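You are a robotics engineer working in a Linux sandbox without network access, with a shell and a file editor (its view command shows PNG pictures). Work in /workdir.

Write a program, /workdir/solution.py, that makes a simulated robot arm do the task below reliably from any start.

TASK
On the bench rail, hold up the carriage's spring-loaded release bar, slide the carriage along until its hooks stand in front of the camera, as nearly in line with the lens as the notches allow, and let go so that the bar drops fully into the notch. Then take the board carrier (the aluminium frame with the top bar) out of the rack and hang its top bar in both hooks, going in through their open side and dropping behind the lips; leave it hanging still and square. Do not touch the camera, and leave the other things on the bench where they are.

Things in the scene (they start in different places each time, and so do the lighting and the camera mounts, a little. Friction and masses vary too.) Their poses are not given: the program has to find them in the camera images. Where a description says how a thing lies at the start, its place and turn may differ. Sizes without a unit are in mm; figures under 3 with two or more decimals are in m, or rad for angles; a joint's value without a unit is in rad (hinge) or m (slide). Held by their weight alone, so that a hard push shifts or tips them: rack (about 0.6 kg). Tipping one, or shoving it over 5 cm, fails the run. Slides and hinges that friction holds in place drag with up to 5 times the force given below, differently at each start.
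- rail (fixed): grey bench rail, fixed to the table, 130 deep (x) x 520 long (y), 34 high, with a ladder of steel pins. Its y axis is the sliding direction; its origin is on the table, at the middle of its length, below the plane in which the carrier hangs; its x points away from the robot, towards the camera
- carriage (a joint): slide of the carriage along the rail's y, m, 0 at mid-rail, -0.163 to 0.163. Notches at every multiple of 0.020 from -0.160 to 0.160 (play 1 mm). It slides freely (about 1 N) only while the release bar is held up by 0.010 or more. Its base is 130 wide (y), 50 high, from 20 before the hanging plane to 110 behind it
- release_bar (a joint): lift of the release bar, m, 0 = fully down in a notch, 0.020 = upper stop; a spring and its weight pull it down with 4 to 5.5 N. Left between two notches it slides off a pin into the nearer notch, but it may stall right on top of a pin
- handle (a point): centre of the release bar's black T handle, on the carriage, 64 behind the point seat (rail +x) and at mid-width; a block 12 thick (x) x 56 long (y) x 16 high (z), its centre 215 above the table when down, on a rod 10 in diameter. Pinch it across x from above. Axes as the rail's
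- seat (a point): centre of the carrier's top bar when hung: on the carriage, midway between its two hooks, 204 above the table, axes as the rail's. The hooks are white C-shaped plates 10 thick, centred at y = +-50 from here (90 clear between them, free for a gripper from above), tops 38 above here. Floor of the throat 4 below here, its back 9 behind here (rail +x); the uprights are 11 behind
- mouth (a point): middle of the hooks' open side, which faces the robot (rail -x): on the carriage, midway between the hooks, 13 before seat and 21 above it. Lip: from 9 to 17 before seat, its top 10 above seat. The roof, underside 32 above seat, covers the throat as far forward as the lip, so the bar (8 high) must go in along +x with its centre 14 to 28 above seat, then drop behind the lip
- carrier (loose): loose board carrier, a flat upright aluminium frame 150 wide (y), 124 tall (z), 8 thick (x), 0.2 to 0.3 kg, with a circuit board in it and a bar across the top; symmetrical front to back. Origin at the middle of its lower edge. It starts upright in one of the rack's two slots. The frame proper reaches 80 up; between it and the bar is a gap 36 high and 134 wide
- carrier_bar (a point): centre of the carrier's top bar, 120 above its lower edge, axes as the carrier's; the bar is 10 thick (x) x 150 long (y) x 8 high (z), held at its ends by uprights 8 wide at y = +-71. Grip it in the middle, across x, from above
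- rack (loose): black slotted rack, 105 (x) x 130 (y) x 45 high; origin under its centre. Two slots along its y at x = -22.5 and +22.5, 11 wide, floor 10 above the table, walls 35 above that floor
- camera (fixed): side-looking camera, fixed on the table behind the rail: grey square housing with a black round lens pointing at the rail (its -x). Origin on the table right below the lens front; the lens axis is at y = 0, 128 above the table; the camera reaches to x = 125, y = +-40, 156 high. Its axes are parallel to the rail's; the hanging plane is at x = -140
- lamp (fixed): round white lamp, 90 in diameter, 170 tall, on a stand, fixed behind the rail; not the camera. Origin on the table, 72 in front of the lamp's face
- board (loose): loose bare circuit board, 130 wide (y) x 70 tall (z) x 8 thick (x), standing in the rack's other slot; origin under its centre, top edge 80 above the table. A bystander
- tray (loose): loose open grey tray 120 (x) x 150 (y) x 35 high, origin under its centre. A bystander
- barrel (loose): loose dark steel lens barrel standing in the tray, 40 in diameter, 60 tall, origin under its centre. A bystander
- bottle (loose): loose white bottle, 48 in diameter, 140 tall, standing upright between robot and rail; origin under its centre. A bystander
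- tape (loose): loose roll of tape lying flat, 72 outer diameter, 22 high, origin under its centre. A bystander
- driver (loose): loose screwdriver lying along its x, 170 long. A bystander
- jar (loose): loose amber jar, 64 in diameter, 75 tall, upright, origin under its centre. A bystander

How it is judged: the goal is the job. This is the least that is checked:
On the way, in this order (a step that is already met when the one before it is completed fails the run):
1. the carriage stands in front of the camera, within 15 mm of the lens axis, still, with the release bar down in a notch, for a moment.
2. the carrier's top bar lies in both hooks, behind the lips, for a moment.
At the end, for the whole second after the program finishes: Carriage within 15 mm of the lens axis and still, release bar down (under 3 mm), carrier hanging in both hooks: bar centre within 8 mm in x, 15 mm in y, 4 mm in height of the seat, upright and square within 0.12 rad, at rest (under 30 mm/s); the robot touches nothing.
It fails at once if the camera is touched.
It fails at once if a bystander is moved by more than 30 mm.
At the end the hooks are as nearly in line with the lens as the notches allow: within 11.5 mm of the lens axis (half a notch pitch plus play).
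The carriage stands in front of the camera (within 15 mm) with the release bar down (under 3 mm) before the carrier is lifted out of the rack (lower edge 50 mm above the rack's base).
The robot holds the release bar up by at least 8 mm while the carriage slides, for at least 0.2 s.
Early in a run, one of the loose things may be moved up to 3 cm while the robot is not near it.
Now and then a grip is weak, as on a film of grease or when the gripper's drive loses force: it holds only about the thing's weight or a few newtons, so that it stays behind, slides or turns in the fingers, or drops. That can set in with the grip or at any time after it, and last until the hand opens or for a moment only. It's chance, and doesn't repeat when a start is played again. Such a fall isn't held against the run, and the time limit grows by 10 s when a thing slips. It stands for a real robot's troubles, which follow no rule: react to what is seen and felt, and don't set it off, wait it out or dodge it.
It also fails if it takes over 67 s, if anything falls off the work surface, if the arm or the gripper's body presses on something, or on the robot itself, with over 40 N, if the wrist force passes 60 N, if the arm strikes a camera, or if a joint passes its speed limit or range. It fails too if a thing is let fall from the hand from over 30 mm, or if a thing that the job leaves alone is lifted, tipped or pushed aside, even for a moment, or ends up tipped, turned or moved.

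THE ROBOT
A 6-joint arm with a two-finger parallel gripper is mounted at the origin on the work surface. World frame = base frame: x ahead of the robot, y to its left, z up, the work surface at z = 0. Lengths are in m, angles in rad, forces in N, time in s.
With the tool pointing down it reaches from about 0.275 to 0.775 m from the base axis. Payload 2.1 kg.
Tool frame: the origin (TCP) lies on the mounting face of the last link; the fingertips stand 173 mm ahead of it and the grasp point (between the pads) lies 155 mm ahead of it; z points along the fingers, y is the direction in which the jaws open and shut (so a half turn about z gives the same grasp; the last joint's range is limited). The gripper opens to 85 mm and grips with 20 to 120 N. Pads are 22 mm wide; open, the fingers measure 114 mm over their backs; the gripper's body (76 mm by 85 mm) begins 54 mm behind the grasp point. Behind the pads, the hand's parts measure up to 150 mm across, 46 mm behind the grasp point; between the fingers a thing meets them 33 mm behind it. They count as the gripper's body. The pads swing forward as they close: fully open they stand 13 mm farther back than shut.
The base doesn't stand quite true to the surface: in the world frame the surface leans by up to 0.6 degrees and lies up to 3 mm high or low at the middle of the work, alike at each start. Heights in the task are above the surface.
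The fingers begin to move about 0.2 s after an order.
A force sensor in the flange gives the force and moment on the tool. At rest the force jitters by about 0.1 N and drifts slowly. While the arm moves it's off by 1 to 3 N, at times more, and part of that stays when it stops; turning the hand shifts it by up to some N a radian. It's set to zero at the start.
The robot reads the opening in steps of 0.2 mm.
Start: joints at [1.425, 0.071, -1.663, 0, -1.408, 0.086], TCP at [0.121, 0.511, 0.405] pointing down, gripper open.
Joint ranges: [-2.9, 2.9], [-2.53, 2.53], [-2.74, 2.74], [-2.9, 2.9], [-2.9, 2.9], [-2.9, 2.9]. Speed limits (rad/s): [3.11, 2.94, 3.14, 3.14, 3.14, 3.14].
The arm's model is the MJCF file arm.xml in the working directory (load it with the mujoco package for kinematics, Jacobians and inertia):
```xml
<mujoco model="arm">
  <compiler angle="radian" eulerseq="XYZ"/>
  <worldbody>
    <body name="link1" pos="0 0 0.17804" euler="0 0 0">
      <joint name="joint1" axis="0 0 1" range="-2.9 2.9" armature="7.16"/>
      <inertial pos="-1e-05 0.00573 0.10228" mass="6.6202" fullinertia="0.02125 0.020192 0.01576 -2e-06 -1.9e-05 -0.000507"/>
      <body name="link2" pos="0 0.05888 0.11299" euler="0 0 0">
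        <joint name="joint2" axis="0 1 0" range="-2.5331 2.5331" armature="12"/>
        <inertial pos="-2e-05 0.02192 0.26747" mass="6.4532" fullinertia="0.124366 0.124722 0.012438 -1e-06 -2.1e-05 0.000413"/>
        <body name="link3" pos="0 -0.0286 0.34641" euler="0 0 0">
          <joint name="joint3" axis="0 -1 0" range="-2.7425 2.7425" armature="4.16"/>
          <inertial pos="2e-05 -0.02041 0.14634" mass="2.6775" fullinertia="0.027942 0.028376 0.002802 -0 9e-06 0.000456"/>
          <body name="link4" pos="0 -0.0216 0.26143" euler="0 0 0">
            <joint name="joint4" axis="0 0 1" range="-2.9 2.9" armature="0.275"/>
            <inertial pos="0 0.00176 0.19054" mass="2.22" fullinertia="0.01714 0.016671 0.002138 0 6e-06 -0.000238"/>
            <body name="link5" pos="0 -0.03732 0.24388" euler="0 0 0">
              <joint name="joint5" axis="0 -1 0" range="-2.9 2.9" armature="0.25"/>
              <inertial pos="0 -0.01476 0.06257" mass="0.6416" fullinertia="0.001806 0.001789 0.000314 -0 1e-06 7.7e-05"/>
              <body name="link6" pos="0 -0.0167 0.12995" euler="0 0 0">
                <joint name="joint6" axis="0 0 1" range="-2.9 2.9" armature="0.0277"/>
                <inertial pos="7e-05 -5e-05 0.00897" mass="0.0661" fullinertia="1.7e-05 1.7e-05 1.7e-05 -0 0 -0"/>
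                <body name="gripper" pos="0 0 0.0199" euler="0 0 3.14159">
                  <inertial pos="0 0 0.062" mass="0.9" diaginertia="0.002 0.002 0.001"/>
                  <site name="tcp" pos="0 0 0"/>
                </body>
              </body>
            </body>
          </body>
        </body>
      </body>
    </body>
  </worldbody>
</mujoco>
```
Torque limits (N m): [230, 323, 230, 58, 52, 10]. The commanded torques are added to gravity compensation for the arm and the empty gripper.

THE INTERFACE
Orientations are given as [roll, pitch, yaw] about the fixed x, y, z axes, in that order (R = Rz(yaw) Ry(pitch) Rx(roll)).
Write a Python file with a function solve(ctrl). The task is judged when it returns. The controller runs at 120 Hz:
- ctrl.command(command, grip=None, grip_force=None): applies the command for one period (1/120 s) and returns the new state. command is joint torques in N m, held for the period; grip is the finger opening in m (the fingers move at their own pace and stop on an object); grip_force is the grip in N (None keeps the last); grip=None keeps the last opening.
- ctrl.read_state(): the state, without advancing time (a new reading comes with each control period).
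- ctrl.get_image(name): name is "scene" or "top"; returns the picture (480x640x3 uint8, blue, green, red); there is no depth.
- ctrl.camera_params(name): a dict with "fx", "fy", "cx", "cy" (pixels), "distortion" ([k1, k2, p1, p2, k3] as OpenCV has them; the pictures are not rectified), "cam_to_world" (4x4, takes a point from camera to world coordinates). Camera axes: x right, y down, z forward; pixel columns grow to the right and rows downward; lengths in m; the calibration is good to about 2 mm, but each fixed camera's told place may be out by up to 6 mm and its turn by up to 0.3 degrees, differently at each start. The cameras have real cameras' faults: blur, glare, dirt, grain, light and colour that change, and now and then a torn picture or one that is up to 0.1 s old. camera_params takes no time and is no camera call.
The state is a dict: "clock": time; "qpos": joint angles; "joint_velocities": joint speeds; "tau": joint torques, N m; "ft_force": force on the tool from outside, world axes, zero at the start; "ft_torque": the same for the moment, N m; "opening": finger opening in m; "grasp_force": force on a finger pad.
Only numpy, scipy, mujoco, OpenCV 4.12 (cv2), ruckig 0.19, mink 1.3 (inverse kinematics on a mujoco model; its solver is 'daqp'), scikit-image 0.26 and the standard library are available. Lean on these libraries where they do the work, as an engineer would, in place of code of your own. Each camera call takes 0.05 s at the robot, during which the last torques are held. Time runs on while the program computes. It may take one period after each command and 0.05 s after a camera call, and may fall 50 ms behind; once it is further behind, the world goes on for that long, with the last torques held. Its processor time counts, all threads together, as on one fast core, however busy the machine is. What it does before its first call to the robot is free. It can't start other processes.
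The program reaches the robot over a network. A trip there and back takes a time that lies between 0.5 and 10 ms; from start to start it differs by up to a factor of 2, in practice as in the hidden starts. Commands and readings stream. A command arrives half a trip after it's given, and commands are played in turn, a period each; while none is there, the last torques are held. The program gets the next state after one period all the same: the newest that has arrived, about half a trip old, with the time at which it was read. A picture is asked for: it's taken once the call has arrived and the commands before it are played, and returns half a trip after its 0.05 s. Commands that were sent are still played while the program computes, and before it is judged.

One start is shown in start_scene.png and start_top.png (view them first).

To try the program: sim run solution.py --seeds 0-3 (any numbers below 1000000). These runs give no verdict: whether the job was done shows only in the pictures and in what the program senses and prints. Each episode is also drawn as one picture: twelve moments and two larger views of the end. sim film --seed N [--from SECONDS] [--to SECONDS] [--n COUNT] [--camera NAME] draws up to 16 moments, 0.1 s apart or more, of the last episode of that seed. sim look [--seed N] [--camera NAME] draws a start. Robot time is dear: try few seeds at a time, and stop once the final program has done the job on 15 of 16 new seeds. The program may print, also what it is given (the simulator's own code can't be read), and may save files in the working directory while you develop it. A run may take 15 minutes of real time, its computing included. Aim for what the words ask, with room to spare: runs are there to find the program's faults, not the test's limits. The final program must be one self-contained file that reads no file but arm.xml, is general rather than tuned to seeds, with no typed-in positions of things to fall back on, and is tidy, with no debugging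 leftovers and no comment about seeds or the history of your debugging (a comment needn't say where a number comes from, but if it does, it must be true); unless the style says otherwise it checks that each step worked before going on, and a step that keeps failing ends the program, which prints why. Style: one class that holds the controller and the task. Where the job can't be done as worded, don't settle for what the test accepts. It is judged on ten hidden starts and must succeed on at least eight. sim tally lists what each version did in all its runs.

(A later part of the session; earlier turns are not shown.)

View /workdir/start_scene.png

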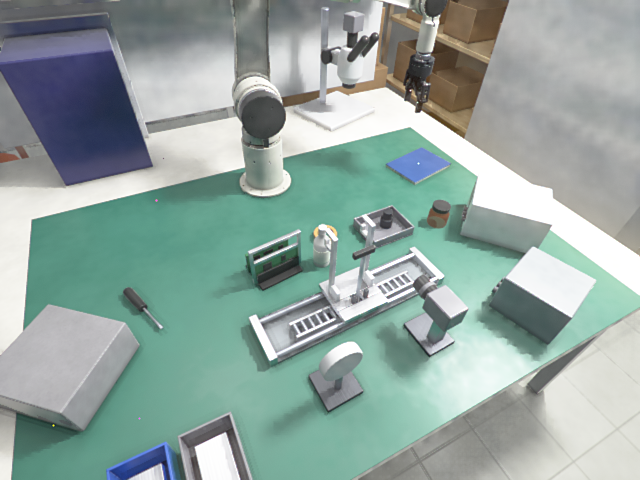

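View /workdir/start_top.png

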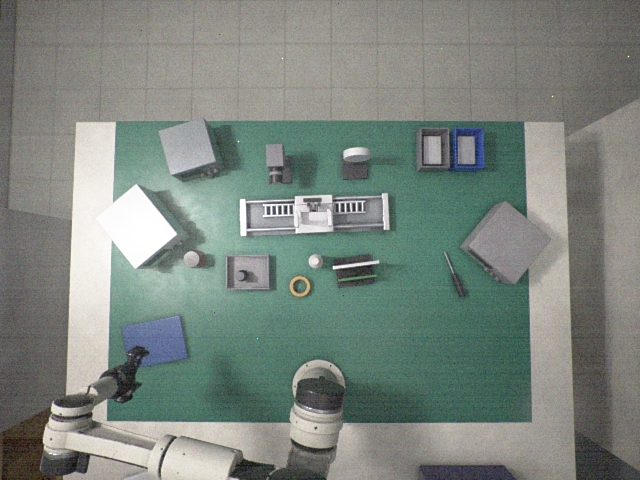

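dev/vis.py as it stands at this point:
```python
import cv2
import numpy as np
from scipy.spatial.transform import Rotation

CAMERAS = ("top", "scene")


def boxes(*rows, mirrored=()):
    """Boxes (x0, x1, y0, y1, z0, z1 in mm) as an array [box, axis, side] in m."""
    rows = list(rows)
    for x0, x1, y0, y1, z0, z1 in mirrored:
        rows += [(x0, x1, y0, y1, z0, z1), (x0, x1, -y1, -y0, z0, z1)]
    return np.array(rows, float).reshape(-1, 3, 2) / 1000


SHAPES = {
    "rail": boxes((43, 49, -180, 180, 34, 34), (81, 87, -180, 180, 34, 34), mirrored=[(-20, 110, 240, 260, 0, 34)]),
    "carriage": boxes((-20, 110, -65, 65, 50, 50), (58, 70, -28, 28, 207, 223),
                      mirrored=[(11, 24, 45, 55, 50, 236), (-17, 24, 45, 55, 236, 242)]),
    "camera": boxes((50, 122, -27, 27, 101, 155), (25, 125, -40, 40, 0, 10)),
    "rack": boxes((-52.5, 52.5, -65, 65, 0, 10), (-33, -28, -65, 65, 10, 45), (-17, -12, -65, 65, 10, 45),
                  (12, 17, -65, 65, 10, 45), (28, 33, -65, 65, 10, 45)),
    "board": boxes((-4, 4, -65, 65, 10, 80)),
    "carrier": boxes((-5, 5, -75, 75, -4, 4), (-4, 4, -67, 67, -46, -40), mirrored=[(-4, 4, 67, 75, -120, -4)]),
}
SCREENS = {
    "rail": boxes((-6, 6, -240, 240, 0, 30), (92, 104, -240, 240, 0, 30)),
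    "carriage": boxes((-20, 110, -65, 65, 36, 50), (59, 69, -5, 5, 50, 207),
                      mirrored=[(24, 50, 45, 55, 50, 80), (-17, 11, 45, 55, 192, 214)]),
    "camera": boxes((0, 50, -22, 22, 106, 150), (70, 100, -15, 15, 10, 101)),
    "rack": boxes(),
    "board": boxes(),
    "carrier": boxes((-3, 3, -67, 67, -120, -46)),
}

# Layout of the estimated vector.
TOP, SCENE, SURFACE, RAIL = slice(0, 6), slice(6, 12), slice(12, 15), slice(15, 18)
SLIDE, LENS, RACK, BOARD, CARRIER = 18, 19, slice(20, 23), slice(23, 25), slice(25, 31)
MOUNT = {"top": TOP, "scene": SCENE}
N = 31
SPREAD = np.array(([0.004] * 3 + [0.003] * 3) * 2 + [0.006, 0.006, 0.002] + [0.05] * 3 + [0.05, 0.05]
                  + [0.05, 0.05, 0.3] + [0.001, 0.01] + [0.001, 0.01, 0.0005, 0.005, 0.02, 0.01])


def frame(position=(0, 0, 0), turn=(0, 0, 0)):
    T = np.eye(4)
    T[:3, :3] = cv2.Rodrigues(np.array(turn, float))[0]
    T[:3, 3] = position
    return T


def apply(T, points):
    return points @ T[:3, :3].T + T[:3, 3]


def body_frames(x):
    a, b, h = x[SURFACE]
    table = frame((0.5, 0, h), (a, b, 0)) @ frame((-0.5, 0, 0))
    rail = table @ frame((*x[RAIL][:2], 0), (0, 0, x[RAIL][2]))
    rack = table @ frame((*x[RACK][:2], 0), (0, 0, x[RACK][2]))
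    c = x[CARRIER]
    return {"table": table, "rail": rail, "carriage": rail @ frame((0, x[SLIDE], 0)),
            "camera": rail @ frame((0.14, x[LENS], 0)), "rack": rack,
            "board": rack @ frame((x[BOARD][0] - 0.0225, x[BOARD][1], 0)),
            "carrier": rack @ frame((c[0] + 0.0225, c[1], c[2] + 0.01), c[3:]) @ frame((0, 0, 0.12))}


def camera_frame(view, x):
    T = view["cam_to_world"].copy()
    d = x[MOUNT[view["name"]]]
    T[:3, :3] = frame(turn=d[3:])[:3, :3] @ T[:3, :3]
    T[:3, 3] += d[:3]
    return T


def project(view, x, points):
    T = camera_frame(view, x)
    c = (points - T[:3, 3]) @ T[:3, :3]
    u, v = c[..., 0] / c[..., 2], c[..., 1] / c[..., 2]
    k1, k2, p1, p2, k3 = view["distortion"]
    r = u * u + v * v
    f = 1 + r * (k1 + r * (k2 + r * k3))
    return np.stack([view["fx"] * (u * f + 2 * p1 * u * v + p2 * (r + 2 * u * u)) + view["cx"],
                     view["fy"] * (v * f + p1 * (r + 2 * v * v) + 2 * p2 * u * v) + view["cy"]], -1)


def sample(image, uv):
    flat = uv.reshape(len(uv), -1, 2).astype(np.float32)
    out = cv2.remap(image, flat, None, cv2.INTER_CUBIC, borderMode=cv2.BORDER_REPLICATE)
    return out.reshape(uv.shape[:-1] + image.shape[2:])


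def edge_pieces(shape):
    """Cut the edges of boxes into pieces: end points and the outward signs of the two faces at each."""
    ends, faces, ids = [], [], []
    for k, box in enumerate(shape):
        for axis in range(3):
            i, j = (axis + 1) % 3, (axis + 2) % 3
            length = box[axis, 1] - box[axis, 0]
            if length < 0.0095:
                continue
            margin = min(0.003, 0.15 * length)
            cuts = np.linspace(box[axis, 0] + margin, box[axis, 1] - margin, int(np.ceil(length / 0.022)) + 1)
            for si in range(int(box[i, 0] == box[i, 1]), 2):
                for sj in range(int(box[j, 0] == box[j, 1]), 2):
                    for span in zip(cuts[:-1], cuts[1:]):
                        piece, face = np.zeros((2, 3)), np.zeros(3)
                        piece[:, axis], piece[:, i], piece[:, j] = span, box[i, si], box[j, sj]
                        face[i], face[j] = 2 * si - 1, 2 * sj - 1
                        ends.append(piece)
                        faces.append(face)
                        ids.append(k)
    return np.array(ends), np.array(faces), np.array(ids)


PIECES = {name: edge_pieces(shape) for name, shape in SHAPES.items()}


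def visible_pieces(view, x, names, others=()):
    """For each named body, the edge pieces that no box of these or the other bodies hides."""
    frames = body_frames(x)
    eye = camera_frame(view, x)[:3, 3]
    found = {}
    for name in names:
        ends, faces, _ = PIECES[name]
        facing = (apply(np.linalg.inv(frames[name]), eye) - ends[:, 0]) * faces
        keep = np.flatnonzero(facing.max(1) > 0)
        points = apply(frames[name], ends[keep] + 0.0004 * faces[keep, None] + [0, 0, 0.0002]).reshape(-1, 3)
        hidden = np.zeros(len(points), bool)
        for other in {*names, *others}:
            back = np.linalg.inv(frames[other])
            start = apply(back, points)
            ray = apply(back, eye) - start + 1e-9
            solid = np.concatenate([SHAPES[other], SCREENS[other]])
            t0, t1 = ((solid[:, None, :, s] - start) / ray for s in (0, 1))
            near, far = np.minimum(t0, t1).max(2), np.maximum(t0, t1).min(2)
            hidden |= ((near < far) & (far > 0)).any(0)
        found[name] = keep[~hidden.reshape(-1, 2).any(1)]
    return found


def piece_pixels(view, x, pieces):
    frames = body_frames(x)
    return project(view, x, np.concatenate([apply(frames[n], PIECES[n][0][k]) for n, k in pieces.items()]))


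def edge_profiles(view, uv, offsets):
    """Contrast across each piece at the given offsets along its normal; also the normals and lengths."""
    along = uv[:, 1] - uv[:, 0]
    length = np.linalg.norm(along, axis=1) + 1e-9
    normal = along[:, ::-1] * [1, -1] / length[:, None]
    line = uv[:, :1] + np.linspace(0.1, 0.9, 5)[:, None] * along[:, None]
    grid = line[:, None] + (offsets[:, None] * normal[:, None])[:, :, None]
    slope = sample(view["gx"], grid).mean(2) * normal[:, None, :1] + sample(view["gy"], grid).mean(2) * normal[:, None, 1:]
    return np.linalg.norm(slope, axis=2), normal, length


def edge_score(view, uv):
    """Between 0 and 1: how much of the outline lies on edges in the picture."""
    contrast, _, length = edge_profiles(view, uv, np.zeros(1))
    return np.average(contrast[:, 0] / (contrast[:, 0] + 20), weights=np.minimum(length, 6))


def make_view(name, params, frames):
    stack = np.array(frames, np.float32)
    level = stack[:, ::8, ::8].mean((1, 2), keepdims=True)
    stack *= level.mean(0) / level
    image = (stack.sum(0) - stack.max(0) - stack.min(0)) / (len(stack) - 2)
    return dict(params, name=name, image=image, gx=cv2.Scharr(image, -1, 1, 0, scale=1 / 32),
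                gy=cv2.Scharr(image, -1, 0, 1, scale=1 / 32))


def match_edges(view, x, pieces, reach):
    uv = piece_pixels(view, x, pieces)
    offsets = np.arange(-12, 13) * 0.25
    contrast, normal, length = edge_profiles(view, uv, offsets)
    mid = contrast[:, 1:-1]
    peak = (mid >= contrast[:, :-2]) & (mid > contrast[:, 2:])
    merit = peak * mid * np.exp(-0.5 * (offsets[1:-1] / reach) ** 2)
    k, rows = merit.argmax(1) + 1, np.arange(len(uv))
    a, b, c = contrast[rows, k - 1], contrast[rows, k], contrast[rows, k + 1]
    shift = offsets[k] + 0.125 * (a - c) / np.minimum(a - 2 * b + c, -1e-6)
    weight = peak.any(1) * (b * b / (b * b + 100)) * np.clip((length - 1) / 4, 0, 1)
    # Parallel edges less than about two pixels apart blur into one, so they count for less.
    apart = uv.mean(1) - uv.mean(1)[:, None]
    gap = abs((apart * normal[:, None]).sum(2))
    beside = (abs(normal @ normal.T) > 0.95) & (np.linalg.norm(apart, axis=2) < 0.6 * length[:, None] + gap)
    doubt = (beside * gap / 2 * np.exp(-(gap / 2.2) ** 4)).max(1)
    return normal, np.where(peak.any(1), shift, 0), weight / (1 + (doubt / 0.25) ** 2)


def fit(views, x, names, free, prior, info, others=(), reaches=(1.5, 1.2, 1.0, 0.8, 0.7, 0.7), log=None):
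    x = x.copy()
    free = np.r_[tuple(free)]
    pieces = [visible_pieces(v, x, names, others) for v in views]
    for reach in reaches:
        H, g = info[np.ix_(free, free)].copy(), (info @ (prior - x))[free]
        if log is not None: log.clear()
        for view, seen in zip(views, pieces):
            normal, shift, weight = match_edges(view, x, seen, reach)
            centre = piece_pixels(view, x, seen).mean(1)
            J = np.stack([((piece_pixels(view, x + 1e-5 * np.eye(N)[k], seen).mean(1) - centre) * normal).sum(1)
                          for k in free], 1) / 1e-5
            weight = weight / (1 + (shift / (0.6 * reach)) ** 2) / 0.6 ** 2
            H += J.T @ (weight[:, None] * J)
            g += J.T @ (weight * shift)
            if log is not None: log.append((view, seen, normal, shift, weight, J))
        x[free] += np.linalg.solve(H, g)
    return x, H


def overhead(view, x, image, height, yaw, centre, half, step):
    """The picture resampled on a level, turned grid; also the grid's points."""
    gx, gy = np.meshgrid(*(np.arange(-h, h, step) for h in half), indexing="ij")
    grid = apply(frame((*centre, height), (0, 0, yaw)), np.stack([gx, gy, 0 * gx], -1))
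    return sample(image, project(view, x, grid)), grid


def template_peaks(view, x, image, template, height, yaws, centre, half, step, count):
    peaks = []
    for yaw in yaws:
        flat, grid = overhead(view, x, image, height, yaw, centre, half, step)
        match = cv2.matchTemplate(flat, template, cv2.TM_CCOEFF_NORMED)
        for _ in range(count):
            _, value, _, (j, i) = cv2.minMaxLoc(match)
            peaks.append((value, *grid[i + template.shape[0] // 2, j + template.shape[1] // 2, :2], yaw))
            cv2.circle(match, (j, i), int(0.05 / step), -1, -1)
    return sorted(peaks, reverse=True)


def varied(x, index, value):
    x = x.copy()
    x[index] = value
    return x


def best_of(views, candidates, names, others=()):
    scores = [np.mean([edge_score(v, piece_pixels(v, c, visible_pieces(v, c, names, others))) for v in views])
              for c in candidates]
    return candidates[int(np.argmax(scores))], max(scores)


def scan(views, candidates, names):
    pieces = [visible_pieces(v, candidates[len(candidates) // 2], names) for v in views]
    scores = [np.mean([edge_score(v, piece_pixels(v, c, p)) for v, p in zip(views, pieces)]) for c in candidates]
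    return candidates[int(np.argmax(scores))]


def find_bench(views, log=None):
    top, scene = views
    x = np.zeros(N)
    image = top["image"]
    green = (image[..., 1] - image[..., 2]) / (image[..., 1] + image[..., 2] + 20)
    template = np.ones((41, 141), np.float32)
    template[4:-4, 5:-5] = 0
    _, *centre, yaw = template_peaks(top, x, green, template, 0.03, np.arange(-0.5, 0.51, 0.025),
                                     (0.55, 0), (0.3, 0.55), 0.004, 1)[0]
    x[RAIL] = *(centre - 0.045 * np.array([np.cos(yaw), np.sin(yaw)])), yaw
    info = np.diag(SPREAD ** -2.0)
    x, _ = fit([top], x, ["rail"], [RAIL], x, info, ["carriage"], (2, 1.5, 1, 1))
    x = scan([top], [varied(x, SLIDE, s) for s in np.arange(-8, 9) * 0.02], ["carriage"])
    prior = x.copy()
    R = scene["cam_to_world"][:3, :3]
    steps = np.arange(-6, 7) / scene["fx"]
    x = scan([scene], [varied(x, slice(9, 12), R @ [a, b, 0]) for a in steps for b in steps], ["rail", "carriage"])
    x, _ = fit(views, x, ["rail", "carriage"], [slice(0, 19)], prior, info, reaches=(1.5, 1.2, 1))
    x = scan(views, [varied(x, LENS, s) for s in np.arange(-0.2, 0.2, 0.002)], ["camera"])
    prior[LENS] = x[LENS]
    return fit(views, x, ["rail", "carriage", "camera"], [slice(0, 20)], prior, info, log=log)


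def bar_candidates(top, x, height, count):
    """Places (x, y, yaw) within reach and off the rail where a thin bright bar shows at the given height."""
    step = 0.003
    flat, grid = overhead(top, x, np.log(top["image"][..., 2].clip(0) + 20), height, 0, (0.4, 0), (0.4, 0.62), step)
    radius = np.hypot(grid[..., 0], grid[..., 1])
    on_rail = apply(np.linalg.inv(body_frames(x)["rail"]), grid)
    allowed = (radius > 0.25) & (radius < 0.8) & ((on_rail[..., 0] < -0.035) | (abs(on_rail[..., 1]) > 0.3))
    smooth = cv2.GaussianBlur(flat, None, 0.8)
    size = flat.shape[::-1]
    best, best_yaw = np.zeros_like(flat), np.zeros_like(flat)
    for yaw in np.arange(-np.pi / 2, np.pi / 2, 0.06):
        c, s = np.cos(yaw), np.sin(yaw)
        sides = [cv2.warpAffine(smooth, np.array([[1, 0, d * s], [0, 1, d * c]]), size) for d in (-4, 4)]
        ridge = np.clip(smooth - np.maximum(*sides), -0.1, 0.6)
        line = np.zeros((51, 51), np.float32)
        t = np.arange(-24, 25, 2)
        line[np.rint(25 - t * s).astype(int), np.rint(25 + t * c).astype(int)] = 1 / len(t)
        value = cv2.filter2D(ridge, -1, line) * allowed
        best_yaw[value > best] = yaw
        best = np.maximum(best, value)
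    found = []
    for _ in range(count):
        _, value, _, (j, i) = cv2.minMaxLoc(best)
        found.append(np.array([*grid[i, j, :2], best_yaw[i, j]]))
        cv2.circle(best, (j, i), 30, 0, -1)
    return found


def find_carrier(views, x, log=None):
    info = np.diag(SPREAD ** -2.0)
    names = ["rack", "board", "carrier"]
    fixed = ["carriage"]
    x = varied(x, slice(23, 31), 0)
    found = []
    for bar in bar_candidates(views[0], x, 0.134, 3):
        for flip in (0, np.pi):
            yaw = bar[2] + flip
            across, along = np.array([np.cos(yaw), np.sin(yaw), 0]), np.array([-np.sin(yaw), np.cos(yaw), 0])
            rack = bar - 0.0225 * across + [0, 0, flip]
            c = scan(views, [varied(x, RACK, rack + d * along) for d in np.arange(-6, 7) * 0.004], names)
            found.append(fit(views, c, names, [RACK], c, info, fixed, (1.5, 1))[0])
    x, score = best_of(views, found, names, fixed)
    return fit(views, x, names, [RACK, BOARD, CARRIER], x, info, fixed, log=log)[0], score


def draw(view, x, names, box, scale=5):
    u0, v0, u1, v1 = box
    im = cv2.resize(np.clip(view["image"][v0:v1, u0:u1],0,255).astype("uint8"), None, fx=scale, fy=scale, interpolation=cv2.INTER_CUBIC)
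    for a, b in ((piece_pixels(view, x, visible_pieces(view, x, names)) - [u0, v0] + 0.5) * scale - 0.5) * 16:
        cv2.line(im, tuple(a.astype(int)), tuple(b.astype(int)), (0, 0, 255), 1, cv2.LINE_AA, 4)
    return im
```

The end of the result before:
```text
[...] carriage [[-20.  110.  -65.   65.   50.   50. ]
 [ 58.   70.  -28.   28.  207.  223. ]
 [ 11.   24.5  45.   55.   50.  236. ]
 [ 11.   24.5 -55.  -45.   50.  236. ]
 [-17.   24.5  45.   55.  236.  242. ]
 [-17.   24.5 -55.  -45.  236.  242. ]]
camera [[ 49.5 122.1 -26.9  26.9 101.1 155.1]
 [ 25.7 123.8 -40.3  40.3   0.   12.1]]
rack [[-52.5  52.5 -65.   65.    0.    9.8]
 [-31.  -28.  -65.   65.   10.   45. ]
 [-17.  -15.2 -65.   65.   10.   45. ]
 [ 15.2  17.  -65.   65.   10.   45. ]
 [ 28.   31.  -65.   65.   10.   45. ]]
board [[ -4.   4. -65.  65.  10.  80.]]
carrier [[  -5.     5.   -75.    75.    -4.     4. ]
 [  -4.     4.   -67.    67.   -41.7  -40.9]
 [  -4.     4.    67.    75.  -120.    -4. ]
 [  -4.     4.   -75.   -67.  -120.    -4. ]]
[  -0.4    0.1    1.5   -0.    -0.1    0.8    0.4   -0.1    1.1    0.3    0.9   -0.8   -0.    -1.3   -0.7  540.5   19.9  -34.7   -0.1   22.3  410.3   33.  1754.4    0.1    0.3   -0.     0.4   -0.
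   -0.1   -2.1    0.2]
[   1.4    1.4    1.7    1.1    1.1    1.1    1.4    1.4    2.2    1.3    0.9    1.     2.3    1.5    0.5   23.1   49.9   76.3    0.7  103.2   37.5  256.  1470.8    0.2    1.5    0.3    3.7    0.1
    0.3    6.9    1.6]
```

```bash
cd /workdir/dev; cat > t4.py <<'E'
from vis import *
import pickle,glob
D=[pickle.load(open(f,'rb')) for f in sorted(glob.glob('/workdir/data/*.pkl'))]
X=pickle.load(open('X.pkl','rb'))
out=[]
for n in CAMERAS:
    acc=[]
    for d,x in zip(D,X):
        v=make_view(n,d['p'][n],d['im'][n])
        acc.append(overhead(v,x,v['image'],0.0,0,(0,0),(.15,.15),.0005)[0])
    m=np.mean(acc,0).clip(0,255).astype('uint8')
    for r in(80,90,100):cv2.circle(m,(300,300),2*r,(0,0,255))
    out.append(m)
cv2.imwrite('/tmp/a.png',np.hstack(out))
E
python t4.py
```

View /tmp/a.png

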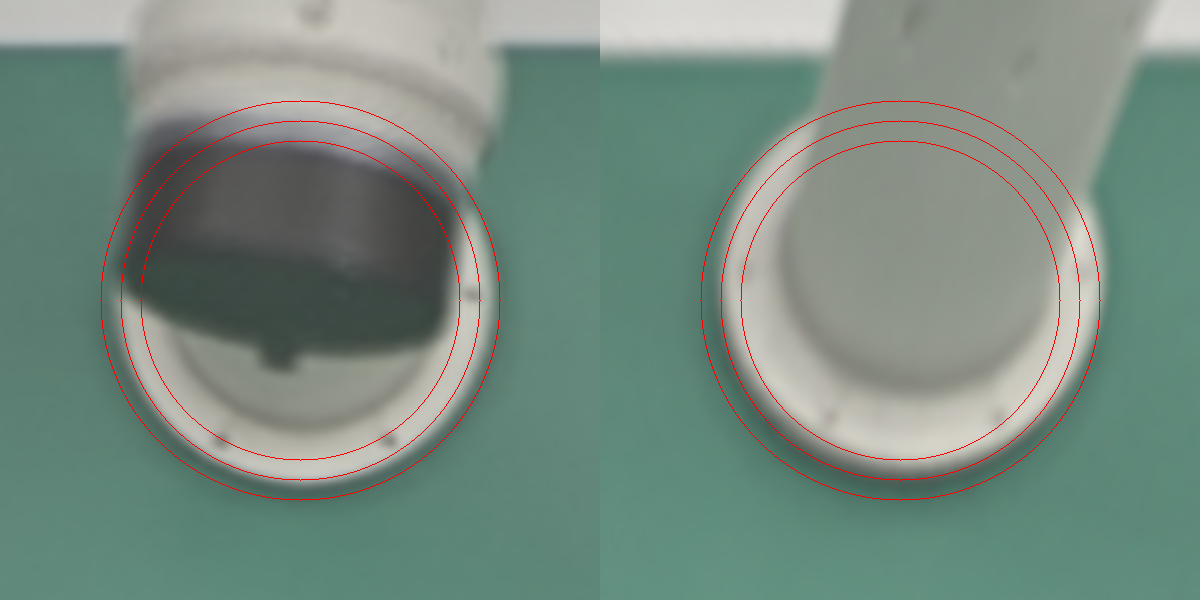

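```bash
cd /workdir; cat > solution.py <<'E'
"""Slide the rail's carriage in front of the camera, then hang the board carrier in its hooks.

Seeing: box models of the things are fitted to the edges in both cameras' pictures, together with the
cameras' mounting errors and the lean of the bench. Moving: ruckig plans straight moves of the grasp point,
mink turns them into joint angles, and a computed-torque servo follows, guarded by the wrist force.
"""
import cv2
import mink
import mujoco
import numpy as np
import ruckig

# ---------------------------------------------------------------- what the things look like


def boxes(*rows, mirrored=()):
    """Boxes (x0, x1, y0, y1, z0, z1 in mm) as an array [box, axis, side] in m."""
    rows = list(rows)
    for x0, x1, y0, y1, z0, z1 in mirrored:
        rows += [(x0, x1, y0, y1, z0, z1), (x0, x1, -y1, -y0, z0, z1)]
    return np.array(rows, float).reshape(-1, 3, 2) / 1000


def box_pieces(shape):
    """Cut the edges of boxes into short pieces: their end points, and the outward signs of their two faces."""
    ends, faces = [], []
    for box in shape:
        for axis in range(3):
            i, j = (axis + 1) % 3, (axis + 2) % 3
            length = box[axis, 1] - box[axis, 0]
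            if length < 0.0095:
                continue
            margin = min(0.003, 0.15 * length)
            cuts = np.linspace(box[axis, 0] + margin, box[axis, 1] - margin, int(np.ceil(length / 0.022)) + 1)
            for si, sj, k in np.ndindex(2, 2, len(cuts) - 1):
                if sj == 0 and box[j, 0] == box[j, 1] or si == 0 and box[i, 0] == box[i, 1]:
                    continue
                piece, face = np.zeros((2, 3)), np.zeros(3)
                piece[:, axis], piece[:, i], piece[:, j] = cuts[k:k + 2], box[i, si], box[j, sj]
                face[i], face[j] = 2 * si - 1, 2 * sj - 1
                ends.append(piece)
                faces.append(face)
    return np.array(ends), np.array(faces)


def rim_pieces(radius, height):
    """The same for the front half of a level circle."""
    angle = np.linspace(-1.5, 1.5, 25)
    points = np.stack([radius * np.cos(angle), radius * np.sin(angle), np.full_like(angle, height)], 1)
    return np.stack([points[:-1], points[1:]], 1), np.tile([0.0, 0.0, 1.0], (len(angle) - 1, 1))


# Boxes whose edges are looked for, in each thing's own frame (the carrier's is at the centre of its bar).
OUTLINES = {
    "rail": boxes((42.5, 49.5, -180, 180, 34, 34), (80.3, 87.5, -180, 180, 34, 34),
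                  mirrored=[(-20, 110, 240, 260, 0, 34)]),
    "carriage": boxes((-20, 110, -65, 65, 50, 50),
                      mirrored=[(11, 24.5, 45, 55, 50, 236), (-17, 24.5, 45, 55, 236, 242)]),
    "handle": boxes((-6, 6, -28, 28, -8, 8)),
    "camera": boxes((49.5, 122, -27, 27, 101, 155), (25.5, 124, -40, 40, 0, 12)),
    "carrier": boxes((-5, 5, -75, 75, -4, 4), (-4, 4, -67, 67, -40, -40), mirrored=[(-4, 4, 67, 75, -120, -4)]),
}
# Rough boxes of the other parts, which only hide edges.
FILLERS = {
    "rail": boxes((-6, 6, -240, 240, 0, 30), (92, 104, -240, 240, 0, 30)),
    "carriage": boxes((-20, 110, -65, 65, 36, 50), (59, 69, -5, 5, 50, 207),
                      mirrored=[(24, 50, 45, 55, 50, 80), (-17, 11, 45, 55, 192, 214)]),
    "camera": boxes((0, 50, -22, 22, 106, 150), (70, 100, -15, 15, 10, 101)),
    "carrier": boxes((-3, 3, -67, 67, -120, -41)),
}
SOLIDS = {name: np.concatenate([shape, FILLERS.get(name, boxes())]) for name, shape in OUTLINES.items()}
PIECES = {name: box_pieces(shape) for name, shape in OUTLINES.items()} | {"base": rim_pieces(0.093, 0.008)}
BENCH = ("base", "rail", "carriage", "handle", "camera")

PITCH = 0.020                              # of the notches
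HANDLE = np.array([0.064, 0.0, 0.215])     # on the carriage, release bar down
SEAT = np.array([0.0, 0.0, 0.204])         # on the carriage
RACKED_BAR = 0.130                         # height of the carrier's bar in the rack

# The estimate is one vector, with these parts:
MOUNT = {"top": slice(0, 6), "scene": slice(6, 12)}   # each camera's error in place and turn
SURFACE = slice(12, 15)                    # the bench's lean about x and y, and its height
RAIL = slice(15, 18)                       # x, y, yaw on the bench
LENS, SLIDE, LIFT = 18, 19, 20             # lens axis and carriage along the rail, lift of the release bar
CARRIER = slice(21, 27)                    # the bar's x, y, z on the bench, and roll, pitch, yaw
SIZE = 27
SPREAD = np.array(([0.004] * 3 + [0.003] * 3) * 2 + [0.005, 0.005, 0.002] + [0.05] * 3 + [0.05, 0.05, 0.001]
                  + [0.05, 0.05, 0.001, 0.005, 0.02, 0.2])


def frame(position=(0, 0, 0), turn=(0, 0, 0)):
    """A 4x4 pose from a position and a rotation vector."""
    pose = np.eye(4)
    pose[:3, :3] = cv2.Rodrigues(np.array(turn, float))[0]
    pose[:3, 3] = position
    return pose


def apply(pose, points):
    return points @ pose[:3, :3].T + pose[:3, 3]


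def heading(pose):
    return np.arctan2(pose[1, 0], pose[0, 0])


def varied(x, part, value):
    x = x.copy()
    x[part] = value
    return x


def body_frames(x):
    """Every thing's pose in the world for the estimate x."""
    table = frame((0.5, 0, x[SURFACE][2]), (*x[SURFACE][:2], 0)) @ frame((-0.5, 0, 0))
    rail = table @ frame((*x[RAIL][:2], 0), (0, 0, x[RAIL][2]))
    carriage = rail @ frame((0, x[SLIDE], 0))
    bar = x[CARRIER]
    return {"base": np.eye(4), "table": table, "rail": rail, "carriage": carriage,
            "handle": carriage @ frame(HANDLE + [0, 0, x[LIFT]]), "camera": rail @ frame((0.14, x[LENS], 0)),
            "carrier": table @ frame(bar[:3], (0, 0, bar[5])) @ frame(turn=(*bar[3:5], 0))}


# ---------------------------------------------------------------- fitting the models to pictures


def make_view(name, params, pictures):
    """Merge pictures of a still scene, leaving out each pixel's extremes, and take the gradients."""
    stack = np.array(pictures, np.float32)
    level = stack[:, ::8, ::8].mean((1, 2), keepdims=True)
    stack *= level.mean(0) / level
    image = (stack.sum(0) - stack.max(0) - stack.min(0)) / (len(stack) - 2)
    return dict(params, name=name, image=image, gx=cv2.Scharr(image, -1, 1, 0, scale=1 / 32),
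                gy=cv2.Scharr(image, -1, 0, 1, scale=1 / 32))


def camera_frame(view, x):
    error, told = x[MOUNT[view["name"]]], view["cam_to_world"]
    pose = frame(turn=error[3:]) @ told
    pose[:3, 3] = told[:3, 3] + error[:3]
    return pose


def project(view, x, points):
    local = apply(np.linalg.inv(camera_frame(view, x)), points)
    u, v = local[..., 0] / local[..., 2], local[..., 1] / local[..., 2]
    k1, k2, p1, p2, k3 = view["distortion"]
    r = u * u + v * v
    radial = 1 + r * (k1 + r * (k2 + r * k3))
    return np.stack([view["fx"] * (u * radial + 2 * p1 * u * v + p2 * (r + 2 * u * u)) + view["cx"],
                     view["fy"] * (v * radial + p1 * (r + 2 * v * v) + 2 * p2 * u * v) + view["cy"]], -1)


def sample(image, pixels):
    flat = pixels.reshape(len(pixels), -1, 2).astype(np.float32)
    values = cv2.remap(image, flat, None, cv2.INTER_CUBIC, borderMode=cv2.BORDER_REPLICATE)
    return values.reshape(pixels.shape[:-1] + image.shape[2:])


def visible_pieces(view, x, names, others=()):
    """For each named thing, the edge pieces that face the camera and that neither they nor the others hide."""
    frames, eye = body_frames(x), camera_frame(view, x)[:3, 3]
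    found = {}
    for name in names:
        ends, faces = PIECES[name]
        facing = np.flatnonzero(((apply(np.linalg.inv(frames[name]), eye) - ends[:, 0]) * faces).max(1) > 0)
        points = apply(frames[name], ends[facing] + 0.0004 * faces[facing, None] + [0, 0, 0.0002]).reshape(-1, 3)
        hidden = np.zeros(len(points), bool)
        for other in {*names, *others} & SOLIDS.keys():
            back = np.linalg.inv(frames[other])
            start = apply(back, points)
            ray = apply(back, eye) - start + 1e-9
            low, high = ((SOLIDS[other][:, None, :, side] - start) / ray for side in (0, 1))
            enter, leave = np.minimum(low, high).max(2), np.maximum(low, high).min(2)
            hidden |= ((enter < leave) & (leave > 0)).any(0)
        found[name] = ends[facing[~hidden.reshape(-1, 2).any(1)]]
    return found


def piece_pixels(view, x, pieces):
    frames = body_frames(x)
    return project(view, x, np.concatenate([apply(frames[name], ends) for name, ends in pieces.items()]))


def edge_profiles(view, pixels, offsets):
    """The contrast across each piece at the given offsets along its normal; also the normals and lengths."""
    along = pixels[:, 1] - pixels[:, 0]
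    length = np.linalg.norm(along, axis=1) + 1e-9
    normal = along[:, ::-1] * [1, -1] / length[:, None]
    line = pixels[:, :1] + np.linspace(0.1, 0.9, 5)[:, None] * along[:, None]
    grid = line[:, None] + (offsets[:, None] * normal[:, None])[:, :, None]
    slope = sum(sample(view[key], grid).mean(2) * normal[:, None, k:k + 1] for k, key in enumerate(("gx", "gy")))
    return np.linalg.norm(slope, axis=2), normal, length


def edge_score(views, x, pieces):
    """Between 0 and 1: how well the pieces lie on edges in the pictures."""
    scores = []
    for view, seen in zip(views, pieces):
        contrast, _, length = edge_profiles(view, piece_pixels(view, x, seen), np.zeros(1))
        scores.append(np.average(contrast[:, 0] / (contrast[:, 0] + 20), weights=np.minimum(length, 6)))
    return np.mean(scores)


def score(views, x, names, others=()):
    return edge_score(views, x, [visible_pieces(view, x, names, others) for view in views])


def scan(views, candidates, names, others=()):
    """The best of a row of nearby estimates."""
    pieces = [visible_pieces(view, candidates[len(candidates) // 2], names, others) for view in views]
    return max(candidates, key=lambda x: edge_score(views, x, pieces))


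def match_edges(view, pixels, reach):
    """For each piece: its normal, how far along that the nearest strong edge lies, and the match's weight."""
    offsets = np.arange(-12, 13) * 0.25
    contrast, normal, length = edge_profiles(view, pixels, offsets)
    inner = contrast[:, 1:-1]
    peak = (inner >= contrast[:, :-2]) & (inner > contrast[:, 2:])
    best = (peak * inner * np.exp(-0.5 * (offsets[1:-1] / reach) ** 2)).argmax(1) + 1
    a, b, c = (contrast[np.arange(len(best)), best + k] for k in (-1, 0, 1))
    shift = peak.any(1) * (offsets[best] + 0.125 * (a - c) / np.minimum(a - 2 * b + c, -1e-6))
    weight = peak.any(1) * b * b / (b * b + 100) * np.clip((length - 1) / 4, 0, 1)
    # Parallel edges less than about two pixels apart blur into one, so they count for less.
    apart = pixels.mean(1) - pixels.mean(1)[:, None]
    gap = abs((apart * normal[:, None]).sum(2))
    beside = (abs(normal @ normal.T) > 0.95) & (np.linalg.norm(apart, axis=2) < 0.6 * length[:, None] + gap)
    doubt = (beside * gap / 2 * np.exp(-(gap / 2.2) ** 4)).max(1)
    return normal, shift, weight / (1 + (doubt / 0.25) ** 2) / (1 + (shift / (0.6 * reach)) ** 2)


def fit(views, x, names, free, others=(), prior=None, spread=SPREAD, reaches=(1.5, 1.2, 1.0, 0.8, 0.7, 0.7)):
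    """Robust Gauss-Newton fit of the free parts of x to the edges. Returns x and those parts' covariance."""
    free = np.r_[tuple(free)]
    prior, x = x if prior is None else prior, x.copy()
    pieces = [visible_pieces(view, x, names, others) for view in views]
    for reach in reaches:
        hessian, gradient = np.diag(spread[free] ** -2.0), ((prior - x) / spread ** 2)[free]
        for view, seen in zip(views, pieces):
            pixels = piece_pixels(view, x, seen)
            normal, shift, weight = match_edges(view, pixels, reach)
            moved = np.array([piece_pixels(view, varied(x, k, x[k] + 1e-5), seen) - pixels for k in free])
            jacobian = (moved.mean(2) * normal).sum(2) / 1e-5
            hessian += jacobian * weight @ jacobian.T / 0.6 ** 2
            gradient += jacobian * weight @ shift / 0.6 ** 2
        x[free] += np.linalg.solve(hessian, gradient)
    return x, np.linalg.inv(hessian)


def overhead(view, x, image, pose, half, step):
    """The image resampled on a grid in the xy plane of a pose; also the grid's points."""
    gx, gy = np.meshgrid(*(np.arange(-h, h, step) for h in half), indexing="ij")
    grid = apply(pose, np.stack([gx, gy, 0 * gx], -1))
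    return sample(image, project(view, x, grid)), grid


def find_rail(top, x):
    """Rough (x, y, yaw) of the rail: a long grey rectangle on the green mat."""
    _, g, r = cv2.split(top["image"])
    greenness = (g - r) / (g + r + 20)
    template = np.ones((41, 141), np.float32)
    template[4:-4, 5:-5] = 0
    peaks = []
    for yaw in np.arange(-0.5, 0.51, 0.025):
        flat, grid = overhead(top, x, greenness, frame((0.55, 0, 0.03), (0, 0, yaw)), (0.3, 0.55), 0.004)
        _, value, _, (j, i) = cv2.minMaxLoc(cv2.matchTemplate(flat, template, cv2.TM_CCOEFF_NORMED))
        middle = grid[i + 20, j + 70]
        peaks.append((value, middle[0] - 0.045 * np.cos(yaw), middle[1] - 0.045 * np.sin(yaw), yaw))
    return max(peaks)[1:]


def aim_camera(view, x, names):
    """Search for the turn of a camera that brings the named things onto their edges."""
    turn = slice(MOUNT[view["name"]].start + 3, MOUNT[view["name"]].stop)
    steps = np.arange(-5, 6) / view["fx"]
    return scan([view], [varied(x, turn, view["cam_to_world"][:3, :3] @ [a, b, 0]) for a in steps for b in steps], names)


def find_bench(views):
    """Locate the rail, the carriage and the camera, and the errors of the mounts. Returns x and its covariance."""
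    top, scene = views
    x = aim_camera(top, np.zeros(SIZE), ["base"])
    x[RAIL] = find_rail(top, x)
    x, _ = fit([top], x, ["rail"], [RAIL], ["carriage"], reaches=(2, 1.5, 1, 1))
    x = scan([top], [varied(x, SLIDE, k * PITCH) for k in range(-8, 9)], ["carriage", "handle"])
    x = aim_camera(scene, x, ["rail", "carriage", "handle"])
    prior = varied(x, slice(0, RAIL.start), 0)
    x, _ = fit(views, x, BENCH[:-1], [slice(0, LENS), SLIDE], prior=prior, reaches=(2, 1.5, 1.2, 1))
    x = scan(views, [varied(x, LENS, y) for y in np.arange(-0.2, 0.2, 0.002)], ["camera"])
    return fit(views, x, BENCH, [slice(0, LIFT)], prior=varied(prior, LENS, x[LENS]))


def find_carriage(views, x):
    """Locate the carriage on the known rail, and the lift of its release bar."""
    x = scan(views, [varied(x, SLIDE, y) for y in np.arange(-0.164, 0.165, 0.004)], ["carriage"])
    x, _ = fit(views, x, ["carriage"], [SLIDE], ["handle", "camera"], reaches=(1.5, 1, 0.7))
    x = scan(views, [varied(x, LIFT, z) for z in np.arange(0, 0.021, 0.002)], ["handle"])
    return fit(views, x, ["handle"], [LIFT], spread=varied(SPREAD, LIFT, 0.01), reaches=(1, 0.7))[0]


def bar_candidates(top, x, count):
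    """Places (x, y, yaw), within reach and off the rail, where a thin bright bar shows at the racked height."""
    frames = body_frames(x)
    brightness = np.log(top["image"][..., 2].clip(0) + 20)
    flat, grid = overhead(top, x, brightness, frames["table"] @ frame((0.4, 0, RACKED_BAR + 0.004)), (0.4, 0.62), 0.003)
    radius, on_rail = np.hypot(grid[..., 0], grid[..., 1]), apply(np.linalg.inv(frames["rail"]), grid)
    allowed = (radius > 0.25) & (radius < 0.8) & ((on_rail[..., 0] < -0.035) | (abs(on_rail[..., 1]) > 0.3))
    flat = cv2.GaussianBlur(flat, None, 0.8)
    best, best_yaw = np.zeros_like(flat), np.zeros_like(flat)
    along = np.arange(-24, 25, 2)
    for yaw in np.arange(-np.pi / 2, np.pi / 2, 0.06):
        c, s = np.cos(yaw), np.sin(yaw)
        sides = [cv2.warpAffine(flat, np.array([[1, 0, d * s], [0, 1, d * c]]), flat.shape[::-1]) for d in (-4, 4)]
        line = np.zeros((51, 51), np.float32)
        line[np.rint(25 - along * s).astype(int), np.rint(25 + along * c).astype(int)] = 1 / len(along)
        ridge = cv2.filter2D(np.clip(flat - np.maximum(*sides), -0.1, 0.6), -1, line) * allowed
        best_yaw[ridge > best] = yaw
        best = np.maximum(best, ridge)
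    found = []
    for _ in range(count):
        j, i = cv2.minMaxLoc(best)[3]
        found.append((*apply(np.linalg.inv(frames["table"]), grid[i, j])[:2], best_yaw[i, j]))
        cv2.circle(best, (j, i), 30, 0, -1)
    return found


def shifted_carriers(x, axis, distances):
    """Copies of x with the carrier moved along one of its own axes."""
    direction = frame(turn=(0, 0, x[CARRIER][5]))[:3, axis]
    return [varied(x, CARRIER, x[CARRIER] + np.r_[d * direction, 0, 0, 0]) for d in distances]


def find_racked_carrier(views, x):
    """Locate the carrier standing in the rack. Returns x and the edge score."""
    found = []
    for bar_x, bar_y, yaw in bar_candidates(views[0], x, 3):
        start = varied(x, CARRIER, (bar_x, bar_y, RACKED_BAR, 0, 0, yaw))
        start = scan(views, shifted_carriers(start, 1, np.arange(-12, 13) * 0.002), ["carrier"], BENCH)
        fitted, _ = fit(views, start, ["carrier"], [CARRIER], BENCH)
        found.append((fitted, score(views, fitted, ["carrier"], BENCH)))
    return max(found, key=lambda item: item[1])


# ---------------------------------------------------------------- the robot and the task
E
cat > dev/util.py <<'E'
import sys;sys.path.insert(0,'/workdir')
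from solution import *
import pickle,glob,time
np.set_printoptions(precision=1,suppress=True,linewidth=200,legacy='1.25')
def draw(view, x, names, centre, half=42, scale=3, others=BENCH):
    u,w=project(view,x,np.array(centre)).astype(int);u0,v0=max(u-half,0),max(w-half,0)
    im = cv2.resize(np.clip(view["image"][v0:v0+2*half, u0:u0+2*half],0,255).astype("uint8"), None, fx=scale, fy=scale, interpolation=cv2.INTER_CUBIC)
    if names:
      for a, b in ((piece_pixels(view, x, visible_pieces(view, x, names,others)) - [u0, v0] + 0.5) * scale - 0.5) * 16:
        cv2.line(im, tuple(a.astype(int)), tuple(b.astype(int)), (0, 0, 255), 1, cv2.LINE_AA, 4)
    return im
def load():
    D=[pickle.load(open(f,'rb')) for f in sorted(glob.glob('/workdir/data/*.pkl'))]
    return [[make_view(n,d['p'][n],d['im'][n]) for n in ('top','scene')] for d in D]
def sheet(T,n,name='/tmp/a.png'):
    T=T+[T[0]*0]*(-len(T)%n)
    cv2.imwrite(name,np.vstack([np.hstack(T[i:i+n]) for i in range(0,len(T),n)]))
E
cat > dev/t5.py <<'E'
from util import *
import solution
VV=load();X0=pickle.load(open('X.pkl','rb'));import vis
for r,z in ((.093,.008),(.094,.008),(.092,.008),(.093,.006),(.093,.010),(.094,.010)):
  PIECES['base']=rim_pieces(r,z)
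  X=np.array([find_bench(V)[0] for V in VV])
  print(r,z,X.mean(0)[:20]*1000,np.mean([score(V,x,['base']) for V,x in zip(VV,X)]))
print(X.std(0)[:20]*1000)
PIECES['base']=rim_pieces(.093,.008)
T=[]
for V,x0 in zip(VV,X0):
    t=time.process_time();x,C=find_bench(V);t1=time.process_time()
    y=find_carriage(V,x);t2=time.process_time()
    y,s=find_racked_carrier(V,y);t3=time.process_time()
    F=body_frames(y);F0=vis.body_frames(x0)
    print(y[:12]*1000,y[LENS:LIFT+1]*1000,(np.linalg.inv(F['rail'])@F['carrier']-np.linalg.inv(F0['rail'])@F0['carrier'])[:3,3]*1000,'%.2f'%s,np.array([score(V,x,[n],BENCH) for n in BENCH])*100,t1-t,t2-t1,t3-t2)
    T+=[draw(v,y,['carrier'],F['carrier'][:3,3]-[0,0,.06]) for v in V]
sheet(T,8)
E
cd dev; OMP_NUM_THREADS=1 python t5.py
```

View /tmp/a.png

```text
0.093 0.008 [ -0.2  -0.6   1.6  -0.5  -0.2   0.9   0.7  -0.9   1.1  -0.    0.7  -0.3  -0.3  -1.2  -0.7 540.7  18.6 -34.4  22.4  -0.1] 0.8112054970524815
0.094 0.008 [  0.3  -0.6   1.5  -0.5  -0.6   0.8   1.5  -1.    1.2   0.    0.4  -0.4  -0.3  -1.4  -0.7 541.8  18.6 -34.4  22.3  -0.1] 0.8086042882087244
0.092 0.008 [ -0.8  -0.6   1.6  -0.5   0.2   0.9  -0.2  -0.8   1.   -0.    1.   -0.2  -0.3  -0.9  -0.8 539.6  18.6 -34.3  22.4  -0.1] 0.8109963795690076
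0.093 0.006 [  0.1  -0.7   1.5  -0.5  -0.3   0.8   0.6  -0.9   0.7  -0.   -0.1  -0.2  -0.4  -1.5  -1.3 541.3  18.4 -34.3  22.3  -0.1] 0.8109502570203551
0.093 0.01 [ -0.6  -0.5   1.7  -0.5  -0.1   1.    0.7  -0.9   1.4   0.    1.5  -0.4  -0.3  -0.8  -0.1 540.1  18.7 -34.5  22.4  -0.1] 0.8109390451843526
0.094 0.01 [ -0.1  -0.5   1.6  -0.5  -0.5   1.    1.5  -0.9   1.5   0.1   1.2  -0.5  -0.3  -1.1  -0.1 541.2  18.7 -34.6  22.4  -0.1] 0.8079447241635258
[  1.8   1.9   1.6   1.2   1.5   1.4   1.6   1.6   2.4   1.4   1.6   1.1   1.6   1.2   0.5  23.2  50.   76.5 103.2   0.6]
[-1.9 -3.   1.4 -0.3  1.   0.7  1.5 -0.  -4.2 -2.2 -2.6 -0.2] [108.9  -1.1   0.4] [-0.4  1.1  0.3] 0.78 [81.2 75.3 62.1 57.2 60.5] 0.6303147349999989 0.08923219999999787 0.630119257000004
[ 2.  -4.5  3.6 -3.7 -2.   0.1 -0.3  0.3  2.2  0.4  1.2  0.7] [-107.2    0.4    0.6] [-0.1  0.4 -1. ] 0.73 [79.  76.1 67.2 63.3 56.5] 0.6229451800000021 0.07685309200000745 0.725974346000001
[-3.1 -1.1 -0.6 -0.5  2.6  0.9  1.8 -3.3  3.3 -1.2  0.3  1. ] [-77.9  -0.9   0.1] [-0.7  0.2 -0.7] 0.75 [82.7 73.2 69.  58.5 52.4] 0.622194248999989 0.07392005399999846 0.6755144460000082
[ 1.3 -0.7  4.9 -0.4 -2.3  3.3  1.5 -1.6 -3.3 -0.6 -1.2 -2.4] [137.8  -0.2   0.1] [-0.  -0.1 -0.1] 0.66 [79.2 75.2 66.9 68.3 56.9] 0.6586430199999995 0.07620725700000719 0.6624413289999893
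[-0.9  1.9  0.4  1.3 -0.2  0.4  0.4 -1.1  2.6  1.4  1.9 -0.3] [-106.    -0.1   -0.7] [ 0.3  3.2 -0.4] 0.74 [83.8 77.1 72.6 66.6 60.4] 0.6086920269999894 0.07522108100000935 0.6461938260000011
[ 0.8 -1.   4.  -0.7 -0.3  2.8 -0.6 -0.1 -0.1 -0.1 -0.2 -2.4] [-111.2   -0.1   -0.1] [0.6 1.  0.3] 0.70 [81.3 76.2 67.3 71.7 63.1] 0.7740118189999947 0.07436477400000285 0.6058585159999978
[ 1.3  2.   1.5  1.9 -1.1 -0.7 -0.4  0.7  0.2  0.5  0.6 -0.2] [-86.7   0.6   1.3] [0.5 0.1 0.1] 0.71 [77.1 76.8 66.1 59.8 56.6] 0.5915723960000037 0.07294772899999202 0.6066061400000109
[-0.3  1.8  2.9  0.5  0.1 -1.   0.7 -1.4  0.3  0.2 -0.6  1.4] [131.6  -0.6  -1. ] [-0.2 -0.  -0.4] 0.75 [80.5 79.  71.4 70.6 52.9] 0.6072421370000001 0.08223822399999392 0.7002728479999973
[-3.6 -2.3  1.  -0.6  2.4  2.7  2.1 -2.2 -0.1 -2.1  0.7 -1.2] [62.6 -0.6  0.2] [ 0.   0.2 -0.3] 0.75 [82.4 73.3 60.6 65.  59.8] 0.6055424870000081 0.08011276599999917 0.6494462969999972
[-0.   2.7  1.5 -0.6 -0.4  1.5 -2.3 -1.9  3.   2.9  3.6 -0.6] [69.1 -0.6  0.4] [ 0.  -0.5 -0.3] 0.70 [81.1 75.2 66.6 63.1 60.7] 0.5979384339999996 0.07377055999999982 0.6932039489999937
[-0.1 -0.1  3.  -0.6 -0.6  2.9 -1.7 -4.2 -0.5 -1.   1.9 -0.2] [97.7 -0.7  0.3] [-0.1  0.2  0.2] 0.71 [81.3 78.7 68.3 61.3 59. ] 0.7928108739999971 0.08656278000000839 0.6033721710000037
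[-0.7 -0.7  1.5 -2.1  0.8  2.2 -1.2 -1.6  5.4  1.7  3.1 -0.9] [141.5   0.1   0.2] [ 0.2  0.  -0. ] 0.75 [84.  78.8 68.5 63.6 55.9] 0.637270075999993 0.08402901700000598 0.6369043199999993
[ 3.   0.9 -0.3  0.5 -2.9 -0.9  2.7  2.5  0.9  1.9 -1.1 -1.3] [145.    0.4  -0.1] [ 0.1 -0.4  0.1] 0.63 [77.5 74.6 60.4 65.5 55.6] 0.6326794550000017 0.07591479399999912 0.6419454799999897
[-2.7 -2.2 -0.3 -1.   1.3 -0.4  3.6 -0.7  2.7 -0.2  1.2  0.8] [-54.7   0.6  -0. ] [-0.3  0.3 -0.5] 0.76 [81.5 76.  68.1 64.3 56.9] 0.6043397020000043 0.07396934700000202 0.5824744399999986
[ 0.9 -2.1  0.5 -0.7 -0.8 -0.5  1.9 -0.1  2.5 -1.4  0.7  0.7] [-94.3   0.   -0.6] [-0.6  0.4 -1.1] 0.72 [83.7 71.2 68.8 62.  57. ] 0.5931171749999891 0.07338987100000338 0.6093276920000079
[ 0.1 -0.9  0.6 -1.2 -0.7 -0.1  0.7  0.2  2.3 -0.1  1.6  0. ] [101.5   1.2  -0.6] [-0.1 -0.  -0.1] 0.73 [81.7 75.5 68.8 68.4 51.9] 0.5774800039999946 0.07161175100000605 0.6015423829999946
```

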